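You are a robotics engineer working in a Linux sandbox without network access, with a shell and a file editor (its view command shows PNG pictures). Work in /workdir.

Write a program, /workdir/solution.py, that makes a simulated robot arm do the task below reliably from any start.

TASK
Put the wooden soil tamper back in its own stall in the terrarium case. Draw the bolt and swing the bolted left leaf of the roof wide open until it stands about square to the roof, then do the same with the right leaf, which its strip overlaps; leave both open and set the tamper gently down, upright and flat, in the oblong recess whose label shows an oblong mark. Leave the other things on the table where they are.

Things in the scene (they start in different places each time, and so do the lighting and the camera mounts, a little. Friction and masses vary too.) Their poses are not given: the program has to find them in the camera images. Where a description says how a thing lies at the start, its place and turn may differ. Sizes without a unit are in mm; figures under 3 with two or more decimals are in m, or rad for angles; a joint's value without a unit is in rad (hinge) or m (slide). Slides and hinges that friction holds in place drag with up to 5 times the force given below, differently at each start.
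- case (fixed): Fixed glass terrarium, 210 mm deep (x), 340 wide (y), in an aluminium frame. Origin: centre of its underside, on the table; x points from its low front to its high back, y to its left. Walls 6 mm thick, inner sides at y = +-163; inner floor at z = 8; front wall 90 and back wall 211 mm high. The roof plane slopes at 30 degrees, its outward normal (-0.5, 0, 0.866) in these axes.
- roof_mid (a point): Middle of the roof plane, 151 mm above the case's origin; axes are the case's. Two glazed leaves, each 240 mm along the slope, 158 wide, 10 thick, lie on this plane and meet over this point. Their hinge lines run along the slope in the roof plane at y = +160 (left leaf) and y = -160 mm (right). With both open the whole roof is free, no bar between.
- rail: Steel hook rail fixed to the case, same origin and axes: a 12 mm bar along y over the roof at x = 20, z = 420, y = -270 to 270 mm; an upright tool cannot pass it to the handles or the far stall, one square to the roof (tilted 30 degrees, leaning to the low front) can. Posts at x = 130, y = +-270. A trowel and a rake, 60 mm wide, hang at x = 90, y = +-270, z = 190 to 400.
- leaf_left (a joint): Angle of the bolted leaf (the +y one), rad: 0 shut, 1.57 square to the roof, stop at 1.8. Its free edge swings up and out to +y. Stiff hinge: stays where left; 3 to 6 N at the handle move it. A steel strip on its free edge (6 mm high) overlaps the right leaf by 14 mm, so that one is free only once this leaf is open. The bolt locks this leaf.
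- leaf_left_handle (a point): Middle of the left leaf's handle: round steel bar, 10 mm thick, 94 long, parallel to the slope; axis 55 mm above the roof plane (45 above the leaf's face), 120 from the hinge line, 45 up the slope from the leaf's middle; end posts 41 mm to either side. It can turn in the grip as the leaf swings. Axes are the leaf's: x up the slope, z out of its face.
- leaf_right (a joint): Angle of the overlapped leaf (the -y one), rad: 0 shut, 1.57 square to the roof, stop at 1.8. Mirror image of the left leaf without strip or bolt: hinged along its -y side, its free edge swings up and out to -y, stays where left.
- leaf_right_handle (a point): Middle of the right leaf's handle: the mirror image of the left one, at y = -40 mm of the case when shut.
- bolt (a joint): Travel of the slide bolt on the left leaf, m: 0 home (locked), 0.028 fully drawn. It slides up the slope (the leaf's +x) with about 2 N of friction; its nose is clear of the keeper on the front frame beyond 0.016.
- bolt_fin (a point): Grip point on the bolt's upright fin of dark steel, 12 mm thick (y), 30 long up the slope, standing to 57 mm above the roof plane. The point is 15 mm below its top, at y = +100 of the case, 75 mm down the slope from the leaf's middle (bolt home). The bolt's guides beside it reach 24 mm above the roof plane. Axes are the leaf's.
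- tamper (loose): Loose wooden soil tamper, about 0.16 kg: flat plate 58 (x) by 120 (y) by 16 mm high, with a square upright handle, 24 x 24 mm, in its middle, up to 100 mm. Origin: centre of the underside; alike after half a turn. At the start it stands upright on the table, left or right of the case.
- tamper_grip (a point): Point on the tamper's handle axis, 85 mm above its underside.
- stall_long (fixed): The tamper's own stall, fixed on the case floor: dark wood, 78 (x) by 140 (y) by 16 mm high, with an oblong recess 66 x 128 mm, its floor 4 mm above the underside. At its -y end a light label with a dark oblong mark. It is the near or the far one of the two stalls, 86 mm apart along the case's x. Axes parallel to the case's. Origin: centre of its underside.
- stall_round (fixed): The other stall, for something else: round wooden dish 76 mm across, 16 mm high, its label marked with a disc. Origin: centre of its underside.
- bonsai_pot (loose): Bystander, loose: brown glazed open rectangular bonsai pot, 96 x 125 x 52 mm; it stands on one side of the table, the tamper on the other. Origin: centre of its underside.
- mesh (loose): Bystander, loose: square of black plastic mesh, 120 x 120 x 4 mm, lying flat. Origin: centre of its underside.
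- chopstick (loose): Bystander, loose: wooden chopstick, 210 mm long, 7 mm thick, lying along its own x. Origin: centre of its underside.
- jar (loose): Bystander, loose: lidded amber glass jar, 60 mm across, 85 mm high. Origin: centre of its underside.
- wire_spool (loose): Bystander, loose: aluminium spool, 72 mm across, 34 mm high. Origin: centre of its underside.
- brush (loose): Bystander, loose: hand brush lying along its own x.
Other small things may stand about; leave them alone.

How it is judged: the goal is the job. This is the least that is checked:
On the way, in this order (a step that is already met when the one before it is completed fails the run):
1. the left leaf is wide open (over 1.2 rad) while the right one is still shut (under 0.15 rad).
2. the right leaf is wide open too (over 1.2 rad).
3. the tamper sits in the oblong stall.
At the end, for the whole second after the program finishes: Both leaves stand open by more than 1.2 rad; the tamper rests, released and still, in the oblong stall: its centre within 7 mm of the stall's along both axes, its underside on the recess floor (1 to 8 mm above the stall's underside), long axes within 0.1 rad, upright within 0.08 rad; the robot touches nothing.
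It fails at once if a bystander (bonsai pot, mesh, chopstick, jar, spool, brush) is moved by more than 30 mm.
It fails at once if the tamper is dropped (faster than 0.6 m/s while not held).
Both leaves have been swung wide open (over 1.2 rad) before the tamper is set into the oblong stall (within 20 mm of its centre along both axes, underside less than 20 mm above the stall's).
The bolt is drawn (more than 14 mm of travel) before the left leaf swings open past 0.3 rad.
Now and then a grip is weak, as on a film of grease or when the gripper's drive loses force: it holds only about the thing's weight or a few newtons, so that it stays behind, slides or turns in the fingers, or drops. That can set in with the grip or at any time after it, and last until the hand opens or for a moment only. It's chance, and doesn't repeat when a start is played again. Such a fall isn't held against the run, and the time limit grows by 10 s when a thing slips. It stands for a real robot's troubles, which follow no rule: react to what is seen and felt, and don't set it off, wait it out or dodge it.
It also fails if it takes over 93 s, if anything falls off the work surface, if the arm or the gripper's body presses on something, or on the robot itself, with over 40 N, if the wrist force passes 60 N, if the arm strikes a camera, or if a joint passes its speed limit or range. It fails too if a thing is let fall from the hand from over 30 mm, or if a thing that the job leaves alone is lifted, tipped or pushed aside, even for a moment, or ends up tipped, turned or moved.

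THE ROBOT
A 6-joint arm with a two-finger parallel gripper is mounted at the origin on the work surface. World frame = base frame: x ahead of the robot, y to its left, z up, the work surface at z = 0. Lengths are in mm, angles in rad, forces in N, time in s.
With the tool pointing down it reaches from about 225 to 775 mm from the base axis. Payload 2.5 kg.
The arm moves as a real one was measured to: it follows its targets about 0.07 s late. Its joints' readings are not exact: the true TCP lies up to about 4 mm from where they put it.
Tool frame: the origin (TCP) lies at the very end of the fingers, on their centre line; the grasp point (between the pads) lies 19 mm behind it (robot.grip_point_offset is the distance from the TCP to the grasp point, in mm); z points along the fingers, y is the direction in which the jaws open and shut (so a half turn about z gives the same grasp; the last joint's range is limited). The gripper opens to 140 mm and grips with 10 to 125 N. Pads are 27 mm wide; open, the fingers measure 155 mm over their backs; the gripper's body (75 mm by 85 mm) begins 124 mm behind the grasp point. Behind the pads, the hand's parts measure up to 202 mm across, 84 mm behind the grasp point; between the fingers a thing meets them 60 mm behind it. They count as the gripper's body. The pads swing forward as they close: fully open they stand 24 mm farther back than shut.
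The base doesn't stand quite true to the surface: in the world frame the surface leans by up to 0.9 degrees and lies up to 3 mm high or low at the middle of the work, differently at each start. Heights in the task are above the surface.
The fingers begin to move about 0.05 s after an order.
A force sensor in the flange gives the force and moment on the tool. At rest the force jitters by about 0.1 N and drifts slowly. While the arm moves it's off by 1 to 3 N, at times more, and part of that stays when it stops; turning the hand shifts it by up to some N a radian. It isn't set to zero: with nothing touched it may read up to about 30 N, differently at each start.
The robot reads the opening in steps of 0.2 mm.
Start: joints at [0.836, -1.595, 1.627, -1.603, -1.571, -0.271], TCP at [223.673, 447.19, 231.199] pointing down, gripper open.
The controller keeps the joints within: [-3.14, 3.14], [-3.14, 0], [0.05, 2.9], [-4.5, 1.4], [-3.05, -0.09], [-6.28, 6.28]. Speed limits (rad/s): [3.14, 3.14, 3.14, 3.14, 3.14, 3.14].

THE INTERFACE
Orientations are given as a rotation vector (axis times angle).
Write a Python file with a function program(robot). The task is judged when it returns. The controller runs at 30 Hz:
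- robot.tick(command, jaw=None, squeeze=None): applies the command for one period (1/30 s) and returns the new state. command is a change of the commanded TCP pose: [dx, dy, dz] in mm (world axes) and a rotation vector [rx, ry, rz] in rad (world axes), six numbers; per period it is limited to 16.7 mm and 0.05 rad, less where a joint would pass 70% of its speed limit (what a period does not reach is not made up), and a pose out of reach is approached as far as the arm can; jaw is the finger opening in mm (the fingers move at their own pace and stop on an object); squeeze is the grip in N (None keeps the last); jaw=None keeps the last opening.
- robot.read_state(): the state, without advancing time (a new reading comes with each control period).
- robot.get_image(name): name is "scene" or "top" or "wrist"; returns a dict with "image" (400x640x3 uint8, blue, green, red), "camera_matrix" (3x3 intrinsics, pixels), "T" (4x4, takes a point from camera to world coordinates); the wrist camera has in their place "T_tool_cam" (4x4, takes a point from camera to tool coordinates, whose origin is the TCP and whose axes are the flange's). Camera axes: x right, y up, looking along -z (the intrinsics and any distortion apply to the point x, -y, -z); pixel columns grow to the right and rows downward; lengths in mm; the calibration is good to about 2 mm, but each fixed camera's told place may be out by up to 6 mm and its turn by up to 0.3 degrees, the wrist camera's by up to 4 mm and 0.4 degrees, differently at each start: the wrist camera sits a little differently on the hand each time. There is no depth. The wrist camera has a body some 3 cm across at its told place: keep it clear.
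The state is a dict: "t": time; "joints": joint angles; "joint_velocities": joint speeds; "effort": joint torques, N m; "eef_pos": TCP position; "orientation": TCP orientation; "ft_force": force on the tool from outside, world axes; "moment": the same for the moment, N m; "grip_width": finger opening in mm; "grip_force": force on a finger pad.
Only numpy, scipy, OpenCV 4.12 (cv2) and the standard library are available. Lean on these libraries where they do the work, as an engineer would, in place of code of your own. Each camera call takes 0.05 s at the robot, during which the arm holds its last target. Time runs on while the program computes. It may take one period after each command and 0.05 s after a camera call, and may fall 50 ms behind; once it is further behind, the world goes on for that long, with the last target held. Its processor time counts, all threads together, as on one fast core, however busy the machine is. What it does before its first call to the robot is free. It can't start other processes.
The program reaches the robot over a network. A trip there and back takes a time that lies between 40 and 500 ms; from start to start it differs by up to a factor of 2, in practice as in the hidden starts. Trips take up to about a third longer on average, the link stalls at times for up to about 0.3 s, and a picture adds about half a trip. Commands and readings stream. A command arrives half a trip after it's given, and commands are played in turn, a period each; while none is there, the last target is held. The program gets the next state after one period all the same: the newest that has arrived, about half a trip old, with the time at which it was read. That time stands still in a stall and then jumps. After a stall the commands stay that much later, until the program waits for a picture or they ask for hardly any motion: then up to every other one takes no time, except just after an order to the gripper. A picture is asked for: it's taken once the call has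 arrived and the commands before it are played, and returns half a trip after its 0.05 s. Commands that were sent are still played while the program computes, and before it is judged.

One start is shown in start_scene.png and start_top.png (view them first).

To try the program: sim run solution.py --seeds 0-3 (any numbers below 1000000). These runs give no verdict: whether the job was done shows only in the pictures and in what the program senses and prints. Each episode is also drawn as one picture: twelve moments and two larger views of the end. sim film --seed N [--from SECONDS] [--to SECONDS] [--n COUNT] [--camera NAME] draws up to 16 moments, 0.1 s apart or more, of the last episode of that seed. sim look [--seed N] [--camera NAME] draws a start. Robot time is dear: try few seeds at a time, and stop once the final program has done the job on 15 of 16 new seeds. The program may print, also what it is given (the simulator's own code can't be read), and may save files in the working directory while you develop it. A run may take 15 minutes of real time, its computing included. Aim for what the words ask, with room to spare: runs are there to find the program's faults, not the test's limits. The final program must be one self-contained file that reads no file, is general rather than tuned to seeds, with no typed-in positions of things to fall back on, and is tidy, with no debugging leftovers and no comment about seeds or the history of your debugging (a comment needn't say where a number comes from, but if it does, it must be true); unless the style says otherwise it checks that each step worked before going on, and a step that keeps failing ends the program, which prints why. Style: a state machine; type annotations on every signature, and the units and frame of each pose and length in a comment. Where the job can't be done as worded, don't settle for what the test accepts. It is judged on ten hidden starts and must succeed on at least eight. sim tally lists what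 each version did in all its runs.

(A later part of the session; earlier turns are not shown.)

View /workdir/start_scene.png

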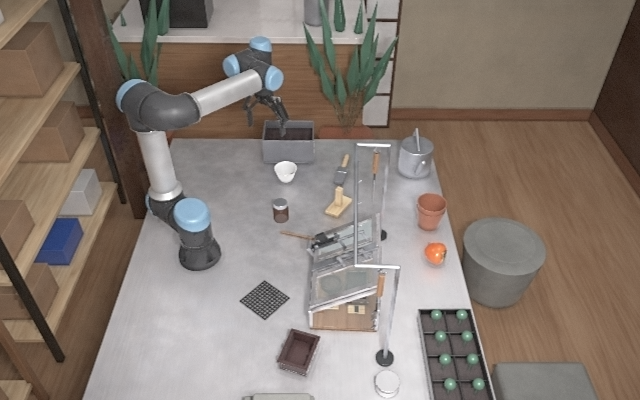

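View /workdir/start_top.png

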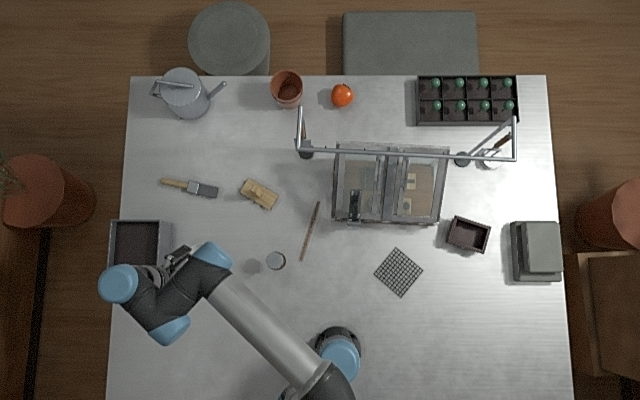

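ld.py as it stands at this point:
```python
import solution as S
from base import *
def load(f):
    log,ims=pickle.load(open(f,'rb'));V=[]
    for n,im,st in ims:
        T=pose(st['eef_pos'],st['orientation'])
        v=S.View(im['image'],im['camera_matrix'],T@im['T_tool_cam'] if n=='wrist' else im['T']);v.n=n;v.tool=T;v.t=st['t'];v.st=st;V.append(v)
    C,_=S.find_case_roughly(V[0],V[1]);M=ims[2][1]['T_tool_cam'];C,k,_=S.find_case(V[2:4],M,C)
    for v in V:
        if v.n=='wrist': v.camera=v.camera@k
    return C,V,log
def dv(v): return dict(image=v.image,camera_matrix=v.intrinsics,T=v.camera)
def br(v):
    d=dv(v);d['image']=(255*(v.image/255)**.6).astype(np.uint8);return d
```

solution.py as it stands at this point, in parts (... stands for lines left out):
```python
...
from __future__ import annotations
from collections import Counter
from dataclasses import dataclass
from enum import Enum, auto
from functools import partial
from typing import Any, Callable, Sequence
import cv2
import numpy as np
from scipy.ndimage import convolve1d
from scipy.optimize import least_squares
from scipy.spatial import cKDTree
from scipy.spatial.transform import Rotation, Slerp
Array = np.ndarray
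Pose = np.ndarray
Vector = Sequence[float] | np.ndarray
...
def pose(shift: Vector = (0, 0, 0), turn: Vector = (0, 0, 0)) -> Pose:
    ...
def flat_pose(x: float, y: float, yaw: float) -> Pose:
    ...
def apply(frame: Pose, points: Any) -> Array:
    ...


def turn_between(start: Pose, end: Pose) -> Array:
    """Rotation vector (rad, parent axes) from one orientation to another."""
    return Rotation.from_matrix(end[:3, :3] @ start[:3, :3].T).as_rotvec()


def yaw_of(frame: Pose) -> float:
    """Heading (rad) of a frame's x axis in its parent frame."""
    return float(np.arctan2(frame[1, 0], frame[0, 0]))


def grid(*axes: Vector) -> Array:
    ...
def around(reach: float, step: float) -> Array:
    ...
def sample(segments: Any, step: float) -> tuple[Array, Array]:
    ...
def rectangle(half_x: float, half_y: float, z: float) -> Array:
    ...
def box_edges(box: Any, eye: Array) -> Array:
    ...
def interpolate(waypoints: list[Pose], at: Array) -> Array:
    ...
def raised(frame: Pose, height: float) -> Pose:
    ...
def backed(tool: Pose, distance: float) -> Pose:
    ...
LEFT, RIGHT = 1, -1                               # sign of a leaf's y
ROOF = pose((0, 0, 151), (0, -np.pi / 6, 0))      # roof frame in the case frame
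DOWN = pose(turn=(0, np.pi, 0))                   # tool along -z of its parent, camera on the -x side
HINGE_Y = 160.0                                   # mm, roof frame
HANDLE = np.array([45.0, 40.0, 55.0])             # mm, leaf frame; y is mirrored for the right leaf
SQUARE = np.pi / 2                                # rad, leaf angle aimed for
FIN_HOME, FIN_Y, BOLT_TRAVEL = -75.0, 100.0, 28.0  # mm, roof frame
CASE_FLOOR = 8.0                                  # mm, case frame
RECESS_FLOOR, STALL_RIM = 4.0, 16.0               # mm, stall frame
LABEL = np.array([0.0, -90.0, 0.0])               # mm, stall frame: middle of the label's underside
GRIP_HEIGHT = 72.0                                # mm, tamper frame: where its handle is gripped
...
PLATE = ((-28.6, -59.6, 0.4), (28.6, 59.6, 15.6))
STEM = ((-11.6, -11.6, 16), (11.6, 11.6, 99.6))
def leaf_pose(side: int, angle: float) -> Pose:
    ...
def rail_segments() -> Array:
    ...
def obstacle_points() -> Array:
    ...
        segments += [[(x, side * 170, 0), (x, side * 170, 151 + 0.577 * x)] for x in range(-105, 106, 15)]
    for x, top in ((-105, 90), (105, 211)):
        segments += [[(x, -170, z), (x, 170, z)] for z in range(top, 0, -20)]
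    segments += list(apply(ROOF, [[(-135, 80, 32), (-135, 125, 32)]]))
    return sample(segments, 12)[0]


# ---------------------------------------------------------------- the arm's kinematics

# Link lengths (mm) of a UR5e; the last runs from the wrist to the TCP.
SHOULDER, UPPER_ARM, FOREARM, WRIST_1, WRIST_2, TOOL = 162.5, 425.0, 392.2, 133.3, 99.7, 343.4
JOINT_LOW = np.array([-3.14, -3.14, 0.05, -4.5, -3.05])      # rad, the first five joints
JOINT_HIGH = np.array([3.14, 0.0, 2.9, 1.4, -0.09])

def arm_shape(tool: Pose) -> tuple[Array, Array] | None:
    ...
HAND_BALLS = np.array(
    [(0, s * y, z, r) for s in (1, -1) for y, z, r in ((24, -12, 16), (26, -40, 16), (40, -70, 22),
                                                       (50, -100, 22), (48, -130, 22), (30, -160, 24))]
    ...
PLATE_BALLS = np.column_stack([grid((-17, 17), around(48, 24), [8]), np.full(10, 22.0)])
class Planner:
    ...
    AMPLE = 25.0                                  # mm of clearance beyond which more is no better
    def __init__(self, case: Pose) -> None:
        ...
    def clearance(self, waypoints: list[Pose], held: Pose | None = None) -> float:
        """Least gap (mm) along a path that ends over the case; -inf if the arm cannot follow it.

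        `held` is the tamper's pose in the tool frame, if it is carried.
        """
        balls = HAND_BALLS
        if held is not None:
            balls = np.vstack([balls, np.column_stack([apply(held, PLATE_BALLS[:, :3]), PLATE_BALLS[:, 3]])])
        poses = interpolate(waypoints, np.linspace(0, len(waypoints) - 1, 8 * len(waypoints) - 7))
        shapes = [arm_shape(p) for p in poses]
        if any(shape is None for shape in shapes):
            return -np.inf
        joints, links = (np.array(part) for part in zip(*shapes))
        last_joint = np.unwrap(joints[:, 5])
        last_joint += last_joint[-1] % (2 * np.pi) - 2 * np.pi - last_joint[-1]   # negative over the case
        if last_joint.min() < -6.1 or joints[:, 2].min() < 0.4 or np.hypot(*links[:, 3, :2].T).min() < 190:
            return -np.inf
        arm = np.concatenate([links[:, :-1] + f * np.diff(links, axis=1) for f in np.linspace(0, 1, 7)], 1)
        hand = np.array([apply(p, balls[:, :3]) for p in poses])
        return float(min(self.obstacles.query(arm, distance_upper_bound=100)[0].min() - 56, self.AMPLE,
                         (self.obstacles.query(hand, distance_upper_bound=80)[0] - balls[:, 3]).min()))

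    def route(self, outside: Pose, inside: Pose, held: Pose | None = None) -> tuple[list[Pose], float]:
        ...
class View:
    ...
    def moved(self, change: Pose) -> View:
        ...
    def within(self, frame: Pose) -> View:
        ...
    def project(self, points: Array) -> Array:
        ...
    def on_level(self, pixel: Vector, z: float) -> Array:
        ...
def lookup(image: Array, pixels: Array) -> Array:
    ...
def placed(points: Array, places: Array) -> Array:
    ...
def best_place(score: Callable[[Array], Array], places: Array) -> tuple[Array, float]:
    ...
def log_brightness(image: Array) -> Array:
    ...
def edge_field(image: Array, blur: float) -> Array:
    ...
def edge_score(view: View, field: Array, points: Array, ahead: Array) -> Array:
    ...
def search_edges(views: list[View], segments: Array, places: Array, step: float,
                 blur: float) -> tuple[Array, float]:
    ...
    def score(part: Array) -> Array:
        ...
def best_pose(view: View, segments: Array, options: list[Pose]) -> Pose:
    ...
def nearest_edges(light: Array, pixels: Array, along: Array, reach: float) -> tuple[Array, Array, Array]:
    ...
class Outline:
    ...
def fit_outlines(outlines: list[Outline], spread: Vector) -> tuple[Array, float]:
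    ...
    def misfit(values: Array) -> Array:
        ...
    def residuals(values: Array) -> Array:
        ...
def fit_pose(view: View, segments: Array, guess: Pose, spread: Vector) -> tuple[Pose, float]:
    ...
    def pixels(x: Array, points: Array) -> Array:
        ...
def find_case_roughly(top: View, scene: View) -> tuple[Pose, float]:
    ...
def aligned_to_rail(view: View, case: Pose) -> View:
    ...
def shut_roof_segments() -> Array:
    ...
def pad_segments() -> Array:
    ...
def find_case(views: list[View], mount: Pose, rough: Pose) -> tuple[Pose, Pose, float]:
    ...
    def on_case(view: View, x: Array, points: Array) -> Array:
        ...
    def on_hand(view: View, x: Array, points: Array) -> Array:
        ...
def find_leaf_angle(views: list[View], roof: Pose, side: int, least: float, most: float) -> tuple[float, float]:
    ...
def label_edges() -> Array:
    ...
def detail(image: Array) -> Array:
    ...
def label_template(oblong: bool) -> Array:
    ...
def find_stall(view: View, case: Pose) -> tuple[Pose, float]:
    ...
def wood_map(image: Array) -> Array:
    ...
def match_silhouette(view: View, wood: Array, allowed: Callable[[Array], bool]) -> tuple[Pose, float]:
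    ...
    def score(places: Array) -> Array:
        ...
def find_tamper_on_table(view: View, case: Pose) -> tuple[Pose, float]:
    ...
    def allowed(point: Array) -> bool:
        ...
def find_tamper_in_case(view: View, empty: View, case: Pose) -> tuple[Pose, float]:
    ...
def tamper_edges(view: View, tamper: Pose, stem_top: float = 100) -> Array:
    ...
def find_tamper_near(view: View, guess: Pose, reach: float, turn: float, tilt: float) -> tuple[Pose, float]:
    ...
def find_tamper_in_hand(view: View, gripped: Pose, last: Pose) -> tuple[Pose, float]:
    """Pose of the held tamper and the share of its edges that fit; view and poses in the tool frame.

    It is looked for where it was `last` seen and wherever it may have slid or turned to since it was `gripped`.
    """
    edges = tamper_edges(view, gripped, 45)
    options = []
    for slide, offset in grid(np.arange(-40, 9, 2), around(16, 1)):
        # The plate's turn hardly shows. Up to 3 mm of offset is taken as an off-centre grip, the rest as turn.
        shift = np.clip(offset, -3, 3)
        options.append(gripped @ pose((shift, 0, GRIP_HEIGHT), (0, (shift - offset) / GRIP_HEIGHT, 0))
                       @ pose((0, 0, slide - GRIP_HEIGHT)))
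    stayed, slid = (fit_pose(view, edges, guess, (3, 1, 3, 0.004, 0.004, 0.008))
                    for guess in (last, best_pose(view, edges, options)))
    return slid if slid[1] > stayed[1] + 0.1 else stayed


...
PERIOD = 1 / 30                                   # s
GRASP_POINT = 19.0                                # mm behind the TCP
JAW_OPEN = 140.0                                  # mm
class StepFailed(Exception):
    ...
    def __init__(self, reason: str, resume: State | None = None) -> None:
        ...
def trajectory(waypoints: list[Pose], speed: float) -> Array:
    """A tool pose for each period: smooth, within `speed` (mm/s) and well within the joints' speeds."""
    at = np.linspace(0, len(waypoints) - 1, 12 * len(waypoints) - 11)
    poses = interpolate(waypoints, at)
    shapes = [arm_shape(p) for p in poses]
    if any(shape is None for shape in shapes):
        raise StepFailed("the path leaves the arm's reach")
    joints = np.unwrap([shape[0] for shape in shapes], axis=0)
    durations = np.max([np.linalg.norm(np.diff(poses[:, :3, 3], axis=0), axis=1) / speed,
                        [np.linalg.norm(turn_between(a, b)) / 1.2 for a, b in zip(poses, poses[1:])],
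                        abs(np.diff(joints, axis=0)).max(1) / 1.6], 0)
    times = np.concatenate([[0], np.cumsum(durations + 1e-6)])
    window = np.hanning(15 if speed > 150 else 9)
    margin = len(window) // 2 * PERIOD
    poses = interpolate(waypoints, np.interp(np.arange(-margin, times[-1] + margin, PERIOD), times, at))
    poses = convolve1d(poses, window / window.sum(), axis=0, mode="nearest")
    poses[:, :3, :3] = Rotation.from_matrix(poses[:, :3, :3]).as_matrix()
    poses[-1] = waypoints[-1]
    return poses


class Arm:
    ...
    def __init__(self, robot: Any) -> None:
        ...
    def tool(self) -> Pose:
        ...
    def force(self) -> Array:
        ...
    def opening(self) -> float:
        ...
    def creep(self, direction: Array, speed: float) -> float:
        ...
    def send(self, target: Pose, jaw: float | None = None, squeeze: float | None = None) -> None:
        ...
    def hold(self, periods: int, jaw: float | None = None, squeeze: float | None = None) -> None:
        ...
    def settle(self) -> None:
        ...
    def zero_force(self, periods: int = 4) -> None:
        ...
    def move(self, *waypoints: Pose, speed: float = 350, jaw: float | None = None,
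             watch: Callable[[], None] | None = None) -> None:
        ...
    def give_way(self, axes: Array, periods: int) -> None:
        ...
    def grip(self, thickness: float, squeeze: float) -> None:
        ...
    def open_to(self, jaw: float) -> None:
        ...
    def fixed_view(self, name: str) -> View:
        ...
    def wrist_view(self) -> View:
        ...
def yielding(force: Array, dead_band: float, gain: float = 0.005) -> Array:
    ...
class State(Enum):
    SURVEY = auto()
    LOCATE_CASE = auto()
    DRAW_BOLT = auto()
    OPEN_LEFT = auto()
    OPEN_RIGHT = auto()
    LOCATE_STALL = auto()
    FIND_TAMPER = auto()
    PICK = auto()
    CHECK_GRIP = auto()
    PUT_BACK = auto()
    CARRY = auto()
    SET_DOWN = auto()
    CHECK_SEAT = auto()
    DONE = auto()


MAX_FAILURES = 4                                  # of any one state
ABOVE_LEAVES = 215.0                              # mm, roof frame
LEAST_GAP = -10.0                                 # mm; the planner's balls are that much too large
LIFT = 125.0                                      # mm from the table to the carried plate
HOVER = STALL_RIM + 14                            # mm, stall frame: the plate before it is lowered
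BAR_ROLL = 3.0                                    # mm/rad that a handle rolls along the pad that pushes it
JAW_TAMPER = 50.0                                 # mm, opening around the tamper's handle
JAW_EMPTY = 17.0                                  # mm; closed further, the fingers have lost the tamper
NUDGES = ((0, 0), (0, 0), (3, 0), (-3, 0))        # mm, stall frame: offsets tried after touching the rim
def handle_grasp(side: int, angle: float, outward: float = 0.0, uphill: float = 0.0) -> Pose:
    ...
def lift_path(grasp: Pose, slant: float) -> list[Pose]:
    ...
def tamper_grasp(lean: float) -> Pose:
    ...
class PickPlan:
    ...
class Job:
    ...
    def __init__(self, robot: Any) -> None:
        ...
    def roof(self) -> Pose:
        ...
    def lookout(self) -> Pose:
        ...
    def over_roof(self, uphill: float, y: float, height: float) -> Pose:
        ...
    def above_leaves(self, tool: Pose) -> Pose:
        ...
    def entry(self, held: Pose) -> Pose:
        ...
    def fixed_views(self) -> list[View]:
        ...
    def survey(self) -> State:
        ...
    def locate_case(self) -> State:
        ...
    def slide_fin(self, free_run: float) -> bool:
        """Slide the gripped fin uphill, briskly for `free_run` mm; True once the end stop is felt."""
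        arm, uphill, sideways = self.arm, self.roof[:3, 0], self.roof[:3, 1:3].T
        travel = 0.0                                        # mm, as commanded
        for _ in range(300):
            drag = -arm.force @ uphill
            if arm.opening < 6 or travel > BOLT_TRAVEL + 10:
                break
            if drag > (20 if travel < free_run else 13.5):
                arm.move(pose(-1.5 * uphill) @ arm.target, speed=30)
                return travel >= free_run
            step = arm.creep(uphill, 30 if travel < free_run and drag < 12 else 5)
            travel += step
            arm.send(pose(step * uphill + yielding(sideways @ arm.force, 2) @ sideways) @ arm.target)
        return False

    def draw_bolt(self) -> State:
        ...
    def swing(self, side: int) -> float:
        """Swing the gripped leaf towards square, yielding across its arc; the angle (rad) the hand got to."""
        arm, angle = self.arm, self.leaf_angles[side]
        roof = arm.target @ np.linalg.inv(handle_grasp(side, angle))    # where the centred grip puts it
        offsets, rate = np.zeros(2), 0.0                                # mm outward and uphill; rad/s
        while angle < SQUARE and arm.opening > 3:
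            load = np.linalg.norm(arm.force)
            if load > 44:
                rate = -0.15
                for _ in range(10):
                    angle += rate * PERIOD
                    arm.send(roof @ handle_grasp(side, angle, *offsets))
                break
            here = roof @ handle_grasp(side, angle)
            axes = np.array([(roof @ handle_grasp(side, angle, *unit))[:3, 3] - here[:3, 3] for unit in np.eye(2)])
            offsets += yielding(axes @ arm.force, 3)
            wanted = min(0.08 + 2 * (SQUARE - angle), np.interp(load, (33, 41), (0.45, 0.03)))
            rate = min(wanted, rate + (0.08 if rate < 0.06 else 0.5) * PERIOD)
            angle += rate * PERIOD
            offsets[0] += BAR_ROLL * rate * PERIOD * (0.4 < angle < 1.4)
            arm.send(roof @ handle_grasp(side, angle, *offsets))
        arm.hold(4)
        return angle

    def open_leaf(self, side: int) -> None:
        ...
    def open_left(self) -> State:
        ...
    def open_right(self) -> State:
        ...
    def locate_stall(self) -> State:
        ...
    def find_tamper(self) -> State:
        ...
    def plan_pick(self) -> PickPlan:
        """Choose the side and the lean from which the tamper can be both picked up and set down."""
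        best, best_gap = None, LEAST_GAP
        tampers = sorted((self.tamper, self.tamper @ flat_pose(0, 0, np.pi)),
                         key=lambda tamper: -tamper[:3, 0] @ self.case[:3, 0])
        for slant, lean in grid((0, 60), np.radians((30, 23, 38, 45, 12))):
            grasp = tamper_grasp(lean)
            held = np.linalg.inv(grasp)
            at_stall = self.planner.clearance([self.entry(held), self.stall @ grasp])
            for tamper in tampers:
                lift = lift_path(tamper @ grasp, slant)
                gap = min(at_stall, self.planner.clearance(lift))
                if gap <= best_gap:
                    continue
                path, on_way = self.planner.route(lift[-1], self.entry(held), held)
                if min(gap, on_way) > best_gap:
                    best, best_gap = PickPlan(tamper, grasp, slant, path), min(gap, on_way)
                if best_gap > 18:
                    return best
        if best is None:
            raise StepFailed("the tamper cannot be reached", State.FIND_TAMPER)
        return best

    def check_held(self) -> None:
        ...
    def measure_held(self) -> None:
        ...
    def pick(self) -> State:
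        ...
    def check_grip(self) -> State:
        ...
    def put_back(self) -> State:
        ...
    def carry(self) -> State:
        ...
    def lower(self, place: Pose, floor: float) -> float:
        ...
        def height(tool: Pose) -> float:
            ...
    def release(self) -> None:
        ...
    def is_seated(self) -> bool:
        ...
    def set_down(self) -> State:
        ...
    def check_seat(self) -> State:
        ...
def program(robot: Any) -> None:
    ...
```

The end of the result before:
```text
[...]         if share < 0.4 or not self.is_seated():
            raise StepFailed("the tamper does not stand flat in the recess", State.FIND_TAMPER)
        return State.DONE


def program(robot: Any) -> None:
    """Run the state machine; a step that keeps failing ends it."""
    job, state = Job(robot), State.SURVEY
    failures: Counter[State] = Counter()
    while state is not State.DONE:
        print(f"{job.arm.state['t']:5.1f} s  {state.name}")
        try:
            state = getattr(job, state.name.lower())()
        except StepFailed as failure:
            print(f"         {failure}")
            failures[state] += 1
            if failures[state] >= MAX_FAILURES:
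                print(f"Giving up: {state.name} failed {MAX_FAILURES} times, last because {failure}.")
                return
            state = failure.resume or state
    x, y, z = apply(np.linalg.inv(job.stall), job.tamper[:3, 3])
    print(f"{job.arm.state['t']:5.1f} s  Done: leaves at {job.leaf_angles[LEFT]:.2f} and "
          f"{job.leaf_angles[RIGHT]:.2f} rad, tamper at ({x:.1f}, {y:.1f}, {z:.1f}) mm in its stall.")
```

```bash
cd /workdir; cat > t13.py <<'E'
from ld import *
for c,l,y in (((577,114),(-31,304),1.01),((566,-22),(-11,276),.86),((492,93),(14,374),.86),((500,60),(-3,284),1.14),((558,52),(-8,338),1.18),((560,0),(18,271),-.08),((560,0),(9,342),.19),((560,0),(-24,280),1.42),((560,0),(-125,-281),2.19)):
    C=S.flat_pose(*c,0);P=S.Planner(C);T=C@S.flat_pose(*l,y);print(c,l,y)
    for f in(0,np.pi):
        print('   ',[[round(max(-99,x)) for x in(P.clearance([g,g]),P.clearance(S.lift_path(g,0)),P.clearance(S.lift_path(g,60)))] for g in [T@S.flat_pose(0,0,f)@S.tamper_grasp(np.radians(a)) for a in(1,12,17,23,30,45,55)]])
for x in(-43,43): print([round(P.clearance([C@pose((-35,0,135))@g,C@pose((x,0,8))@g])) for g in [S.tamper_grasp(np.radians(a)) for a in(1,6,12,17,20,23,30,45,55)]])
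E
python3 t13.py
```

```text
(577, 114) (-31, 304) 1.01
    [[-12, -12, -14], [-12, -12, -15], [-17, -20, -20], [-20, -21, -21], [-21, -21, -21], [-36, -37, -42], [-35, -37, -42]]
    [[14, 10, 10], [-17, -19, -19], [-35, -38, -99], [-41, -50, -99], [-32, -99, -99], [-99, -99, -99], [-99, -99, -99]]
(566, -22) (-11, 276) 0.86
    [[-15, -20, -20], [-23, -26, -26], [-30, -30, -30], [-31, -42, -42], [-34, -41, -41], [-36, -38, -41], [-38, -43, -43]]
    [[-16, -24, -24], [-8, -10, -10], [-30, -33, -33], [-40, -52, -52], [-33, -50, -99], [-27, -99, -99], [-99, -99, -99]]
(492, 93) (14, 374) 0.86
    [[-20, -31, -31], [-14, -14, -14], [-13, -13, -13], [-14, -14, -14], [-20, -20, -20], [-46, -46, -46], [-51, -51, -51]]
    [[-28, -38, -38], [-42, -47, -47], [-49, -49, -99], [-49, -99, -99], [-37, -99, -99], [-99, -99, -99], [-99, -99, -99]]
(500, 60) (-3, 284) 1.14
    [[-23, -26, -26], [-23, -25, -25], [-37, -37, -37], [-40, -40, -40], [-37, -43, -43], [-37, -41, -41], [-43, -43, -43]]
    [[-16, -23, -23], [-27, -31, -31], [-39, -48, -48], [-38, -50, -50], [-35, -50, -50], [-15, -30, -99], [-12, -99, -99]]
(558, 52) (-8, 338) 1.18
    [[6, 6, 6], [-16, -24, -24], [-9, -27, -27], [-9, -23, -23], [-24, -26, -26], [-34, -43, -43], [-36, -41, -41]]
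    [[6, 6, 6], [-25, -28, -28], [-37, -44, -44], [-28, -33, -99], [-13, -17, -99], [-99, -99, -99], [-99, -99, -99]]
(560, 0) (18, 271) -0.08
    [[-30, -45, -45], [10, -16, -15], [12, -15, -15], [13, -15, -12], [3, -13, -8], [-3, -11, -9], [10, -9, -11]]
    [[-32, -52, -52], [-48, -52, -52], [-45, -50, -50], [-47, -47, -47], [-47, -47, -99], [-99, -99, -99], [-99, -99, -99]]
(560, 0) (9, 342) 0.19
    [[5, 5, 5], [10, 10, 10], [8, 8, 8], [4, 4, 4], [-5, -5, -5], [-7, -9, -9], [25, 11, 12]]
    [[-99, -99, -99], [-99, -99, -99], [-99, -99, -99], [-99, -99, -99], [-99, -99, -99], [-99, -99, -99], [-99, -99, -99]]
(560, 0) (-24, 280) 1.42
    [[-19, -19, -20], [-27, -27, -27], [-39, -39, -39], [-38, -40, -43], [-37, -43, -43], [-38, -40, -40], [-31, -33, -33]]
    [[-2, -8, -8], [18, 18, 18], [17, 13, 13], [7, 1, 1], [1, -11, -11], [25, 25, 25], [25, 25, -99]]
(560, 0) (-125, -281) 2.19
    [[-99, -99, -99], [-99, -99, -99], [-99, -99, -99], [-99, -99, -99], [-99, -99, -99], [-99, -99, -99], [-99, -99, -99]]
    [[25, 20, 10], [15, 15, -2], [13, 13, -8], [1, 1, -13], [-18, -18, -20], [-10, -29, -29], [-4, -29, -21]]
[12, 25, 25, 25, 25, 25, 25, 15, 6]
[-48, -35, -6, 22, 25, 25, 25, 25, 25]
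```

```bash
cd /workdir; cat > e7.py <<'E'
exec(open('ed.py').read())
between("def yaw_of(","def grid(","")
rep("stayed[1] + 0.1 else","stayed[1] + 0.03 else")
rep("8 * len(waypoints) - 7","12 * len(waypoints) - 11")
rep("(30, 23, 38, 45, 12)","(30, 23, 38, 17, 45, 12)")
rep("# mm; the planner's balls are that much too large","# mm, least planned clearance; the planner's balls are generous")
rep("# ---------------------------------------------------------------- the arm's kinematics","# ---------------------------------------------------------------- reach and clearance")
rep('''        if last_joint.min() < -6.1 or''','''        # Keep off the last joint's limit, the stretched elbow and the base's axis.
        if last_joint.min() < -6.1 or''')
rep('''            if load > 44:
                rate = -0.15
                for _ in range(10):
                    angle += rate * PERIOD
''','''            if load > 44:                                               # jammed: ease back and stop
                for _ in range(10):
                    angle -= 0.15 * PERIOD
''')
rep('''        travel = 0.0                                        # mm, as commanded
        for _ in range(300):
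            drag = -arm.force @ uphill
''','''        travel = 0.0                                        # mm, as commanded
        for _ in range(300):
            drag = -arm.force @ uphill                      # N; the bolt's friction alone stays under 12
''')
rep("the bolt's friction alone stays under 12","the bolt's friction alone is up to about 10")
save()
E
python3 e7.py; sed -n 310,640p solution.py
```

```bash
cd /workdir; sed -n 640,900p solution.py; awk 'length>120{print FILENAME": "FNR}' solution.py; grep -n "DBG\|seed" solution.py
```

```text
    """The row of `places` with the highest score, and that score."""
    scores = np.concatenate([score(part) for part in np.array_split(places, len(places) // 400 + 1)])
    return places[np.argmax(scores)], float(scores.max())


def log_brightness(image: Array) -> Array:
    """Logarithm of a picture's brightness."""
    return np.log(cv2.cvtColor(image, cv2.COLOR_BGR2GRAY).astype(np.float32) + 20)


def edge_field(image: Array, blur: float) -> Array:
    """Direction of the nearby edges, as cosine and sine of twice their normal's angle; blur in pixels."""
    light = log_brightness(image)
    dx, dy = cv2.Sobel(light, -1, 1, 0, scale=1 / 8), cv2.Sobel(light, -1, 0, 1, scale=1 / 8)
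    strength = dx * dx + dy * dy + 0.02 ** 2
    return cv2.GaussianBlur(cv2.merge([(dx * dx - dy * dy) / strength, 2 * dx * dy / strength]), (0, 0), blur)


def edge_score(view: View, field: Array, points: Array, ahead: Array) -> Array:
    """How well each row of world points (mm), on lines that run on to `ahead`, lies on edges (-1 to 1)."""
    pixels = view.project(points)
    dx, dy = np.moveaxis(view.project(ahead) - pixels, -1, 0)
    seen = lookup(field, pixels)
    return ((seen[..., 0] * (dy * dy - dx * dx) - seen[..., 1] * 2 * dx * dy) / (dx * dx + dy * dy)).mean(1)


def search_edges(views: list[View], segments: Array, places: Array, step: float,
                 blur: float) -> tuple[Array, float]:
    """The place at which segments (mm), sampled every `step` mm, best lie on edges, and its score."""
    points, directions = sample(segments, step)
    fields = [edge_field(v.image, blur) for v in views]

    def score(part: Array) -> Array:
        here, ahead = placed(points, part), placed(points + directions, part)
        return np.mean([edge_score(v, f, here, ahead) for v, f in zip(views, fields)], 0)

    return best_place(score, places)


def best_pose(view: View, segments: Array, options: list[Pose]) -> Pose:
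    """Of the poses of a model, the one in which its segments (mm) best lie on the picture's edges."""
    points, directions = sample(segments, 8)
    here, ahead = (np.array([apply(option, p) for option in options]) for p in (points, points + directions))
    return options[np.argmax(edge_score(view, edge_field(view.image, 1.0), here, ahead))]


def nearest_edges(light: Array, pixels: Array, along: Array, reach: float) -> tuple[Array, Array, Array]:
    """Edge pixels within `reach` pixels across the given lines, the lines' normals, and which were found."""
    along = along / np.linalg.norm(along, axis=1, keepdims=True)
    normal = along[:, ::-1] * (-1, 1)
    offsets = around(reach + 1, 0.5)
    patch = grid(offsets, around(4, 1))
    strips = lookup(light, pixels[:, None] + patch[:, :1] * normal[:, None] + patch[:, 1:] * along[:, None])
    profile = strips.reshape(len(pixels), len(offsets), -1, 3).mean(2)
    slope = np.linalg.norm(profile[:, 2:] - profile[:, :-2], axis=2)
    offsets = offsets[1:-1]
    peak = np.argmax((slope * np.exp(-0.5 * (offsets / reach) ** 2))[:, 1:-1], 1) + 1
    before, top, after = (slope[np.arange(len(peak)), peak + k] for k in (-1, 0, 1))
    found = (top >= before) & (top >= after) & (top > 0.035)
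    found &= np.all((pixels > 10) & (pixels < np.array(light.shape[1::-1]) - 10), 1)
    shift = offsets[peak] + 0.25 * (before - after) / np.minimum(before + after - 2 * top, -1e-6)
    return pixels + shift[:, None] * normal, normal, found


@dataclass
class Outline:
    """Edges of a model in one picture."""
    image: Array
    segments: Array                             # mm, the model's frame
    pixels: Callable[[Array, Array], Array]     # (parameters, points of the model) to pixels
    step: float = 15.0                          # mm between the points that are matched


def fit_outlines(outlines: list[Outline], spread: Vector) -> tuple[Array, float]:
    """Parameters, expected within `spread` of zero, that put the outlines on edges; share of points that fit."""
    spread = np.asarray(spread, float)
    lights = [cv2.GaussianBlur(np.log(o.image.astype(np.float32) + 20), (0, 0), 0.7) for o in outlines]
    samples = [sample(o.segments, o.step) for o in outlines]
    scaled = np.zeros(len(spread))
    matches: list[tuple[Outline, Array, Array, Array]] = []

    def misfit(values: Array) -> Array:
        return np.concatenate([((o.pixels(values * spread, points) - edges) * normals).sum(1)
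                               for o, points, edges, normals in matches])

    def residuals(values: Array) -> Array:
        error = misfit(values)
        return np.concatenate([np.sign(error) * np.sqrt(np.log1p((error / 0.7) ** 2)), values])

    for reach in (4, 3, 2):
        matches.clear()
        for outline, light, (points, directions) in zip(outlines, lights, samples):
            here, ahead = (outline.pixels(scaled * spread, p) for p in (points, points + directions))
            edges, normals, found = nearest_edges(light, here, ahead - here, reach)
            matches.append((outline, points[found], edges[found], normals[found]))
        scaled = least_squares(residuals, scaled, max_nfev=10, ftol=1e-4).x
    return scaled * spread, float(np.sum(abs(misfit(scaled)) < 1) / sum(len(s[0]) for s in samples))


def fit_pose(view: View, segments: Array, guess: Pose, spread: Vector) -> tuple[Pose, float]:
    """Pose of a model, within `spread` (3 mm, 3 rad; its own axes) of the guess; share of points that fit."""
    local = view.within(guess)

    def pixels(x: Array, points: Array) -> Array:
        return local.project(apply(pose(x[:3], x[3:]), points))

    change, share = fit_outlines([Outline(view.image, segments, pixels, 7)], spread)
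    return guess @ pose(change[:3], change[3:]), share


# ---------------------------------------------------------------- finding the case and its leaves

def find_case_roughly(top: View, scene: View) -> tuple[Pose, float]:
    """Pose of the case from the fixed cameras, by its rail and roof, and its score."""
    segments = np.vstack([rail_segments(), apply(ROOF, rectangle(120, 168, 5))])
    places = grid(np.arange(400, 780, 12), around(240, 12), around(0.4, 0.05))
    place = search_edges([top], segments, places, 60, 2.0)[0]
    places = place + grid(around(24, 4), around(28, 4), around(0.06, 0.015))
    place, score = search_edges([top, scene], segments, places, 30, 1.2)
    return flat_pose(*place), score


def aligned_to_rail(view: View, case: Pose) -> View:
    """A fixed camera's view, with its small mounting error taken out by way of the rail."""
    places = grid(around(20, 2), around(20, 2), [0])
    seen = case @ flat_pose(*search_edges([view.within(case)], rail_segments(), places, 12, 1.2)[0])
    return view.within(seen @ np.linalg.inv(case))


def shut_roof_segments() -> Array:
    """Edges (mm, case frame) of the shut leaves' frames and strip, and the foot of the front wall."""
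    segments = [[(-115, y, 16), (115, y, 16)] for y in (-14, 12)]
    segments += [[(-100, -135, 10), (-100, -55, 10)], [(-100, 52, 10), (-100, 78, 10)],
                 [(-120, -155, 10), (-120, -20, 10)], [(-120, 20, 10), (-120, 75, 10)]]
    for s in (LEFT, RIGHT):
        segments += [[(-95, s * y, 10), (end, s * y, 10)] for y, end in ((160, 95), (140, 95), (48, -10),
                                                                         (32, -10), (22, 95))]
        segments += [[(x, s * 55, 10), (x, s * 135, 10)] for x in (100, 120)]
    return np.vstack([apply(ROOF, segments), [[(-106, -160, 0), (-106, 160, 0)]]])


def pad_segments() -> Array:
    """Outline (mm, tool frame) of the fully open pads as the wrist camera sees it."""
    corners = np.array([(-12.2, 70, -55), (-12.2, 70, -24), (12.2, 70, -24), (12.2, 77, -24), (12.2, 77, -55)])
    one = np.stack([corners[:-1], corners[1:]], 1)
    return np.vstack([one, one * (1, -1, 1)])


def find_case(views: list[View], mount: Pose, rough: Pose) -> tuple[Pose, Pose, float]:
    """Case pose, correction of the wrist camera (camera frame) and share of fitting edges.

    The views show the shut roof and the open pads; `mount` is the camera in the tool frame.
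    """
    in_hand = [View(v.image, v.intrinsics, mount) for v in views]
    shift = search_edges(in_hand, pad_segments(), grid(around(9, 0.5), around(9, 0.5), [0]), 3, 0.8)[0]
    shift = -mount[:3, :3].T @ shift
    views, in_hand = ([v.moved(pose(shift)) for v in group] for group in (views, in_hand))
    roof = shut_roof_segments()
    places = grid(around(24, 3), around(24, 3), around(0.06, 0.015))
    case = rough @ flat_pose(*search_edges([v.within(rough) for v in views], roof, places, 40, 1.3)[0])

    def on_case(view: View, x: Array, points: Array) -> Array:
        return on_hand(view, x, apply(case @ pose(x[:3], x[3:6]), points))

    def on_hand(view: View, x: Array, points: Array) -> Array:
        return view.moved(pose(x[6:9], x[9:])).project(points)

    outlines = [Outline(v.image, roof, partial(on_case, v)) for v in views]
    outlines += [Outline(v.image, pad_segments(), partial(on_hand, v), 5) for v in in_hand]
    x, share = fit_outlines(outlines, [10, 10, 4, 0.008, 0.008, 0.03] + [2] * 3 + [0.004] * 3)
    return case @ pose(x[:3], x[3:6]), pose(shift) @ pose(x[6:9], x[9:]), share


def find_leaf_angle(views: list[View], roof: Pose, side: int, least: float, most: float) -> tuple[float, float]:
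    """Angle (rad) of a leaf, between `least` and `most`, and its score."""
    edges = [[(-120, y, z), (120, y, z)] for y, z in ((2, 0), (-14, 16) if side == LEFT else (2, 10), (22, 5))]
    edges += [[(x, 2, 5), (x, 130, 5)] for x in (-120, -100, 100, 120)]
    edges += [[(-2, 40, 55), (92, 40, 55)]] + [[(x, 40, 10), (x, 40, 55)] for x in (4, 86)]
    points, directions = sample(np.array(edges) * (1, side, 1), 8)
    angles = np.arange(max(least, 0), most, 0.01)
    leaves = [roof @ leaf_pose(side, angle) for angle in angles]
    here, ahead = (np.array([apply(leaf, p) for leaf in leaves]) for p in (points, points + directions))
    scores = np.mean([edge_score(v, edge_field(v.image, 1.3), here, ahead) for v in views], 0)
    return float(angles[np.argmax(scores)]), float(scores.max())


# ---------------------------------------------------------------- finding the tamper and its stall

def label_edges() -> Array:
    """Edges (mm, stall frame) of the stall's label and of the oblong mark on it."""
    return np.vstack([rectangle(28, 17, 3), rectangle(7, 14, 3)]) + LABEL


def detail(image: Array) -> Array:
    """An image less its slow changes, such as soft shadows."""
    return image - cv2.GaussianBlur(image, (0, 0), 6)


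def label_template(oblong: bool) -> Array:
    """A label with an oblong mark or a disc, on the floor, seen from above: 1 mm a pixel, rows along x."""
    x, y = np.meshgrid(around(32, 1), around(20, 1), indexing="ij")
    mark = (abs(x) < 7.5) & (abs(y) < 14.5) if oblong else np.hypot(x, y) < 13
    label = (abs(x) < 28.5) & (abs(y) < 17.5)
    return cv2.GaussianBlur(np.select([mark, label], [0, 1], 0.55).astype(np.float32), (0, 0), 1)


def find_stall(view: View, case: Pose) -> tuple[Pose, float]:
    """Pose of the stall whose label has the oblong mark, and the share of its edges that fit."""
    floor = case @ pose((0, 0, CASE_FLOOR))
    local = view.within(floor)
    xs, ys = around(95, 1), np.arange(-160, 0)
    plan = lookup(log_brightness(view.image), local.project(grid(xs, ys, [3]).reshape(len(xs), len(ys), 3)))
    oblong, disc = (cv2.matchTemplate(detail(plan), detail(label_template(kind)), cv2.TM_CCOEFF_NORMED)
                    for kind in (True, False))
    _, match, _, (column, row) = cv2.minMaxLoc(oblong * (oblong > disc))
    if match < 0.35:
        return floor, 0.0
    place = np.array([xs[row] + 32, ys[column] + 20, 0]) - LABEL
    edges = np.vstack([rectangle(39, 70, STALL_RIM), rectangle(33, 64, STALL_RIM), label_edges()])
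    place = search_edges([local], edges, place + grid(around(2, 0.5), around(2, 0.5), [0]), 7, 0.8)[0]
    return fit_pose(view, edges, floor @ flat_pose(*place), (2, 2, 1.5, 0.002, 0.002, 0.005))


def wood_map(image: Array) -> Array:
    """0 to 1 for each pixel: how much it has the yellow of light wood."""
    blue, green, red = cv2.split(cv2.GaussianBlur(image, (0, 0), 0.8).astype(np.float32))
    yellow = (red + green) / 2 - blue
    return np.clip((yellow - 7) / 10, 0, 1) * np.clip((1.1 * yellow - (red - green)) / 5, 0, 1)


def match_silhouette(view: View, wood: Array, allowed: Callable[[Array], bool]) -> tuple[Pose, float]:
    """Pose on z = 0 at which an upright tamper's outline best covers `wood`, and its score (at most 1).

    `wood` is 0 to 1 for each pixel; only patches of it whose middle (mm) is `allowed` are tried.
    """
    cores = cv2.morphologyEx((wood > 0.5).astype(np.uint8), cv2.MORPH_OPEN, np.ones((5, 5)))
    middles = [view.on_level(pixel, 16) for pixel in cv2.connectedComponentsWithStats(cores)[3][1:]]
    starts = np.array([(*middle[:2], 0) for middle in middles if allowed(middle)])
    if not len(starts):
        return np.eye(4), 0.0
    inside = np.vstack([grid(around(24, 12), around(54, 12), [16]), grid([0], [0], range(30, 100, 10))])
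    outside = sample(rectangle(39, 70, 8), 12)[0]

    def score(places: Array) -> Array:
        within, without = (lookup(wood, view.project(placed(p, places))).mean(1) for p in (inside, outside))
        return within - without

    offsets = grid(around(30, 10), around(30, 10), np.arange(-np.pi / 2, np.pi / 2, np.pi / 12))
    place = best_place(score, (starts[:, None] + offsets).reshape(-1, 3))[0]
    place, value = best_place(score, place + grid(around(8, 2), around(8, 2), around(0.2, 0.04)))
    return flat_pose(*place), value


def find_tamper_on_table(view: View, case: Pose) -> tuple[Pose, float]:
    """Rough pose of the upright tamper outside the case, from a fixed camera, and its score."""
    def allowed(point: Array) -> bool:
        world = apply(case, point)
        return world[0] > 0 and np.hypot(*world[:2]) < 850 and (abs(point[0]) > 130 or abs(point[1]) > 195)

    place, score = match_silhouette(view.within(case), wood_map(view.image), allowed)
    return case @ place, score


def find_tamper_in_case(view: View, empty: View, case: Pose) -> tuple[Pose, float]:
    """Pose of the tamper standing in the case, perhaps askew, and the share of its edges that fit.

    It is what has become lighter since the view of the empty case, which was taken from the same place.
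    """
    change = cv2.GaussianBlur(log_brightness(view.image) - log_brightness(empty.image), (0, 0), 1)
    level = case @ pose((0, 0, CASE_FLOOR + 8))
    local = view.within(level)
    floor = lookup(change, local.project(grid(around(70, 10), around(150, 10), [-8]))[None])
    place, score = match_silhouette(local, np.clip((change - np.median(floor) - 0.1) / 0.2, 0, 1),
                                    lambda point: abs(point[0]) < 110 and abs(point[1]) < 150)
    if score < 0.35:
        return level, 0.0
    upright, upright_share = find_tamper_near(view, level @ place, 9, 0.1, 0.02)
    # On a stall's rim it would lean; that shows in where the handle's top is.
    stem = box_edges(STEM, view.within(upright).camera[:3, 3])
    options = [upright @ pose((0, 0, 16), (roll, pitch, 0)) @ pose((0, 0, -16))
               for roll, pitch in grid(around(0.16, 0.02), around(0.32, 0.02))]
    askew, askew_share = find_tamper_near(view, best_pose(view, stem[stem[:, 1, 2] > 90], options), 3, 0, 0.03)
    return (askew, askew_share) if askew_share > upright_share + 0.04 else (upright, upright_share)


def tamper_edges(view: View, tamper: Pose, stem_top: float = 100) -> Array:
    """The edges (mm, tamper frame) that a view shows of a tamper, up to `stem_top` mm on its handle."""
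    eye = view.within(tamper).camera[:3, 3]
    stem = box_edges(STEM, eye)
    stem = stem[(stem[:, 0, 2] < stem_top + 1)]
    stem[..., 2] = np.minimum(stem[..., 2], stem_top)
    return np.vstack([box_edges(PLATE, eye), stem])


def find_tamper_near(view: View, guess: Pose, reach: float, turn: float, tilt: float) -> tuple[Pose, float]:
    """Pose of a tamper within `reach` mm, `turn` rad and about `tilt` rad of a guess; share of edges that fit."""
    for places, step, blur in ((grid(around(reach, 3), around(reach, 3), around(turn, 0.05)), 14, 1.5),
                               (grid(around(3, 1), around(3, 1), around(0.04, 0.02)), 7, 1.0)):
        place = search_edges([view.within(guess)], tamper_edges(view, guess), places, step, blur)[0]
        guess = guess @ flat_pose(*place)
    return fit_pose(view, tamper_edges(view, guess), guess, (5, 5, 4, tilt, tilt, 0.05))


def find_tamper_in_hand(view: View, gripped: Pose, last: Pose) -> tuple[Pose, float]:
    """Pose of the held tamper and the share of its edges that fit; view and poses in the tool frame.

    It is looked for where it was `last` seen and wherever it may have slid or turned to since it was `gripped`.
    """
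    edges = tamper_edges(view, gripped, 45)
    options = []
    for slide, offset in grid(np.arange(-40, 9, 2), around(16, 1)):
        # The plate's turn hardly shows. Up to 3 mm of offset is taken as an off-centre grip, the rest as turn.
        shift = np.clip(offset, -3, 3)
        options.append(gripped @ pose((shift, 0, GRIP_HEIGHT), (0, (shift - offset) / GRIP_HEIGHT, 0))
                       @ pose((0, 0, slide - GRIP_HEIGHT)))
    stayed, slid = (fit_pose(view, edges, guess, (3, 1, 3, 0.004, 0.004, 0.008))
                    for guess in (last, best_pose(view, edges, options)))
    return slid if slid[1] > stayed[1] + 0.03 else stayed


# ---------------------------------------------------------------- moving the arm

PERIOD = 1 / 30                                   # s
GRASP_POINT = 19.0                                # mm behind the TCP
JAW_OPEN = 140.0                                  # mm


class StepFailed(Exception):
    """A step did not work; `resume` is the state to go on from, None to repeat the step."""

    def __init__(self, reason: str, resume: State | None = None) -> None:
```

```text
    def __init__(self, reason: str, resume: State | None = None) -> None:
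        super().__init__(reason)
        self.resume = resume


def trajectory(waypoints: list[Pose], speed: float) -> Array:
    """A tool pose for each period: smooth, within `speed` (mm/s) and well within the joints' speeds."""
    at = np.linspace(0, len(waypoints) - 1, 12 * len(waypoints) - 11)
    poses = interpolate(waypoints, at)
    shapes = [arm_shape(p) for p in poses]
    if any(shape is None for shape in shapes):
        raise StepFailed("the path leaves the arm's reach")
    joints = np.unwrap([shape[0] for shape in shapes], axis=0)
    durations = np.max([np.linalg.norm(np.diff(poses[:, :3, 3], axis=0), axis=1) / speed,
                        [np.linalg.norm(turn_between(a, b)) / 1.2 for a, b in zip(poses, poses[1:])],
                        abs(np.diff(joints, axis=0)).max(1) / 1.6], 0)
    times = np.concatenate([[0], np.cumsum(durations + 1e-6)])
    window = np.hanning(15 if speed > 150 else 9)
    margin = len(window) // 2 * PERIOD
    poses = interpolate(waypoints, np.interp(np.arange(-margin, times[-1] + margin, PERIOD), times, at))
    poses = convolve1d(poses, window / window.sum(), axis=0, mode="nearest")
    poses[:, :3, :3] = Rotation.from_matrix(poses[:, :3, :3]).as_matrix()
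    poses[-1] = waypoints[-1]
    return poses


class Arm:
    """The robot, commanded by absolute tool poses (world)."""

    def __init__(self, robot: Any) -> None:
        self.robot = robot
        self.state = robot.read_state()
        self.target = self.tool
        self.mount = np.eye(4)                    # wrist camera in the tool frame, as told
        self.mount_correction = np.eye(4)         # true camera frame in the told one
        self.force_zero = np.zeros(3)             # N, tool frame
        self.zero_force(1)

    @property
    def tool(self) -> Pose:
        """Measured tool pose."""
        return pose(self.state["eef_pos"], self.state["orientation"])

    @property
    def force(self) -> Array:
        """Force on the tool (N, world) since the last zeroing."""
        return self.state["ft_force"] - self.tool[:3, :3] @ self.force_zero

    @property
    def opening(self) -> float:
        """Gap between the pads (mm)."""
        return float(self.state["grip_width"])

    def creep(self, direction: Array, speed: float) -> float:
        """Step (mm) for one period at `speed` mm/s along a world direction.

        It is zero while the measured TCP lags far behind, so that a late reading cannot make a contact hard.
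        """
        lag = (self.target[:3, 3] - self.state["eef_pos"]) @ direction
        return speed * PERIOD if lag < 0.8 + 0.2 * speed else 0.0

    def send(self, target: Pose, jaw: float | None = None, squeeze: float | None = None) -> None:
        """One period towards a tool pose, with an opening (mm) and a grip (N) if they change."""
        command = np.concatenate([target[:3, 3] - self.target[:3, 3], turn_between(self.target, target)])
        self.state = self.robot.tick(command, jaw=jaw, squeeze=squeeze)
        self.target = target

    def hold(self, periods: int, jaw: float | None = None, squeeze: float | None = None) -> None:
        """Stay put for some periods."""
        for _ in range(periods):
            self.send(self.target, jaw, squeeze)

    def settle(self) -> None:
        """Wait until the arm has come to rest on its target."""
        for _ in range(30):
            self.hold(1)
            if (np.linalg.norm(self.state["eef_pos"] - self.target[:3, 3]) < 0.4
                    and np.max(np.abs(self.state["joint_velocities"])) < 0.01):
                return

    def zero_force(self, periods: int = 4) -> None:
        """Take the present force, with nothing touched, as zero."""
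        readings = []
        for _ in range(periods):
            self.hold(1)
            readings.append(self.tool[:3, :3].T @ self.state["ft_force"])
        self.force_zero = np.mean(readings, 0)

    def move(self, *waypoints: Pose, speed: float = 350, jaw: float | None = None,
             watch: Callable[[], None] | None = None) -> None:
        """Go through the waypoints at up to `speed` (mm/s); back off and fail on meeting something."""
        poses = trajectory([self.target, *waypoints], speed)
        usual = self.force
        for index, target in enumerate(poses):
            self.send(target, jaw)
            if np.linalg.norm(self.force - usual) > 20:
                for earlier in poses[max(0, index - 14):index][::-1]:
                    self.send(earlier)
                raise StepFailed("the hand met something on its way")
            usual += 0.03 * (self.force - usual)
            if watch:
                watch()

    def give_way(self, axes: Array, periods: int) -> None:
        """Yield to the force along the given world axes (rows) for some periods."""
        for _ in range(periods):
            self.send(pose(yielding(axes @ self.force, 1.5, 0.012) @ axes) @ self.target)

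    def grip(self, thickness: float, squeeze: float) -> None:
        """Close gently on something `thickness` mm thick, centre on it, and grip with `squeeze` N."""
        self.settle()
        self.zero_force()
        across = self.target[:3, 1][None]
        for jaw in np.arange(self.opening, thickness - 8, -2.0):
            self.hold(1, jaw, 10)
        self.hold(1, 0)
        self.give_way(across, 10)
        self.hold(1, 0, squeeze)
        self.give_way(across, 10)
        if abs(self.opening - thickness) > 5:
            raise StepFailed(f"the fingers closed to {self.opening:.0f} mm, not {thickness:.0f} mm")

    def open_to(self, jaw: float) -> None:
        """Open the fingers to at least `jaw` mm and wait for them."""
        for _ in range(45):
            if self.opening > jaw - 1.5:
                return
            self.hold(1, jaw)

    def fixed_view(self, name: str) -> View:
        """A picture from a fixed camera."""
        shot = self.robot.get_image(name)
        return View(shot["image"], shot["camera_matrix"], shot["T"])

    def wrist_view(self) -> View:
        """A picture from the wrist camera, with the arm at rest."""
        self.settle()
        shot = self.robot.get_image("wrist")
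        self.hold(1)
        self.mount = shot["T_tool_cam"]
        return View(shot["image"], shot["camera_matrix"], self.tool @ self.mount @ self.mount_correction)


def yielding(force: Array, dead_band: float, gain: float = 0.005) -> Array:
    """Shift (mm) for one period that relieves a force (N) beyond the dead band (N); gain in mm/N."""
    return np.clip(gain * (force - np.clip(force, -dead_band, dead_band)), -0.3, 0.3)


# ---------------------------------------------------------------- the job

class State(Enum):
    SURVEY = auto()
    LOCATE_CASE = auto()
    DRAW_BOLT = auto()
    OPEN_LEFT = auto()
    OPEN_RIGHT = auto()
    LOCATE_STALL = auto()
    FIND_TAMPER = auto()
    PICK = auto()
    CHECK_GRIP = auto()
    PUT_BACK = auto()
    CARRY = auto()
    SET_DOWN = auto()
    CHECK_SEAT = auto()
    DONE = auto()


MAX_FAILURES = 4                                  # of any one state
ABOVE_LEAVES = 215.0                              # mm, roof frame
LEAST_GAP = -10.0                                 # mm, least planned clearance; the planner's balls are generous
LIFT = 125.0                                      # mm from the table to the carried plate
HOVER = STALL_RIM + 14                            # mm, stall frame: the plate before it is lowered
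BAR_ROLL = 3.0                                    # mm/rad that a handle rolls along the pad that pushes it
JAW_TAMPER = 50.0                                 # mm, opening around the tamper's handle
JAW_EMPTY = 17.0                                  # mm; closed further, the fingers have lost the tamper
NUDGES = ((0, 0), (0, 0), (3, 0), (-3, 0))        # mm, stall frame: offsets tried after touching the rim


def handle_grasp(side: int, angle: float, outward: float = 0.0, uphill: float = 0.0) -> Pose:
    """Tool pose (roof frame) on a leaf's handle at a leaf angle (rad).

    The tool follows only part of the swing; the bar turns in the grip. `outward` (from the hinge)
    and `uphill` (along it) are offsets in mm.
    """
    hinge = np.array([HANDLE[0], side * HINGE_Y, 0])
    lever = apply(leaf_pose(side, angle), HANDLE * (1, side, 1)) - hinge
    bar = hinge + lever * (1 + outward / np.linalg.norm(lever)) + (uphill, 0, 0)
    return pose(bar, (-side * 0.4 * angle, 0, 0)) @ DOWN @ pose((0, 0, GRASP_POINT + 4))


def lift_path(grasp: Pose, slant: float) -> list[Pose]:
    """Tool poses (world) from a grasp on the tamper: straight up, then on up and `slant` mm along its lean."""
    lean = grasp[:3, 2] * (-1, -1, 0)
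    return [grasp, raised(grasp, 55), pose(slant * lean / np.linalg.norm(lean)) @ raised(grasp, LIFT)]


def tamper_grasp(lean: float) -> Pose:
    """Tool pose (tamper frame) on the tamper's handle, leaning to its -x side by `lean` rad."""
    return pose((0, 0, GRIP_HEIGHT), (0, -lean, 0)) @ DOWN @ pose((0, 0, GRASP_POINT))


@dataclass
class PickPlan:
    """How to fetch the tamper."""
    tamper: Pose            # world; of its two poses a half turn apart, the one to grip it in
    grasp: Pose             # tool in the tamper frame
    slant: float            # mm, see lift_path
    path: list[Pose]        # tool waypoints (world) from above the tamper to the case


class Job:
    """The state machine: each state's method does its step, checks it and names the next state."""

    def __init__(self, robot: Any) -> None:
        self.arm = Arm(robot)
        self.case = self.stall = self.tamper = np.eye(4)    # world
        self.gripped = self.held = np.eye(4)                # tamper in the tool frame: as planned, as last seen
        self.planner = Planner(self.case)
        self.leaf_angles = {LEFT: 0.0, RIGHT: 0.0}          # rad
        self.bolt_touched = False
        self.empty_case: View | None = None                 # from the lookout
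        self.in_case = False                                # whether the tamper was last found there
        self.slant = 0.0                                    # mm, of the last lift_path
        self.rim_contacts = 0

    @property
    def roof(self) -> Pose:
        """Roof frame in the world."""
        return self.case @ ROOF

    @property
    def lookout(self) -> Pose:
        """Tool pose (world) from which the wrist camera sees the whole floor of the open case."""
        return self.case @ pose((25, 0, 175), (0, -0.45, 0)) @ DOWN

    def over_roof(self, uphill: float, y: float, height: float) -> Pose:
        """Tool pose (world) square to the roof, with the TCP at a point (mm) of the roof frame."""
        return self.roof @ pose((uphill, y, height)) @ DOWN

    def above_leaves(self, tool: Pose) -> Pose:
        """A tool pose (world) moved along the roof's normal to where the leaves cannot reach it."""
        local = np.linalg.inv(self.roof) @ tool
        return self.roof @ raised(local, ABOVE_LEAVES - local[2, 3])

    def entry(self, held: Pose) -> Pose:
        """Tool pose (world) with the tamper, held as given (tool frame), just inside the front wall's top."""
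        return self.case @ pose((-35, 0, 135)) @ np.linalg.inv(held)

    def fixed_views(self) -> list[View]:
        """Pictures from the top and the scene camera."""
        return [self.arm.fixed_view("top"), self.arm.fixed_view("scene")]

    def survey(self) -> State:
        """Find the case from the fixed cameras."""
        self.case, score = find_case_roughly(*self.fixed_views())
        if score < 0.2:
            raise StepFailed("the fixed cameras do not show the case")
        return State.LOCATE_CASE

    def locate_case(self) -> State:
        """Measure the case, and the wrist camera's true place, from two close views."""
```

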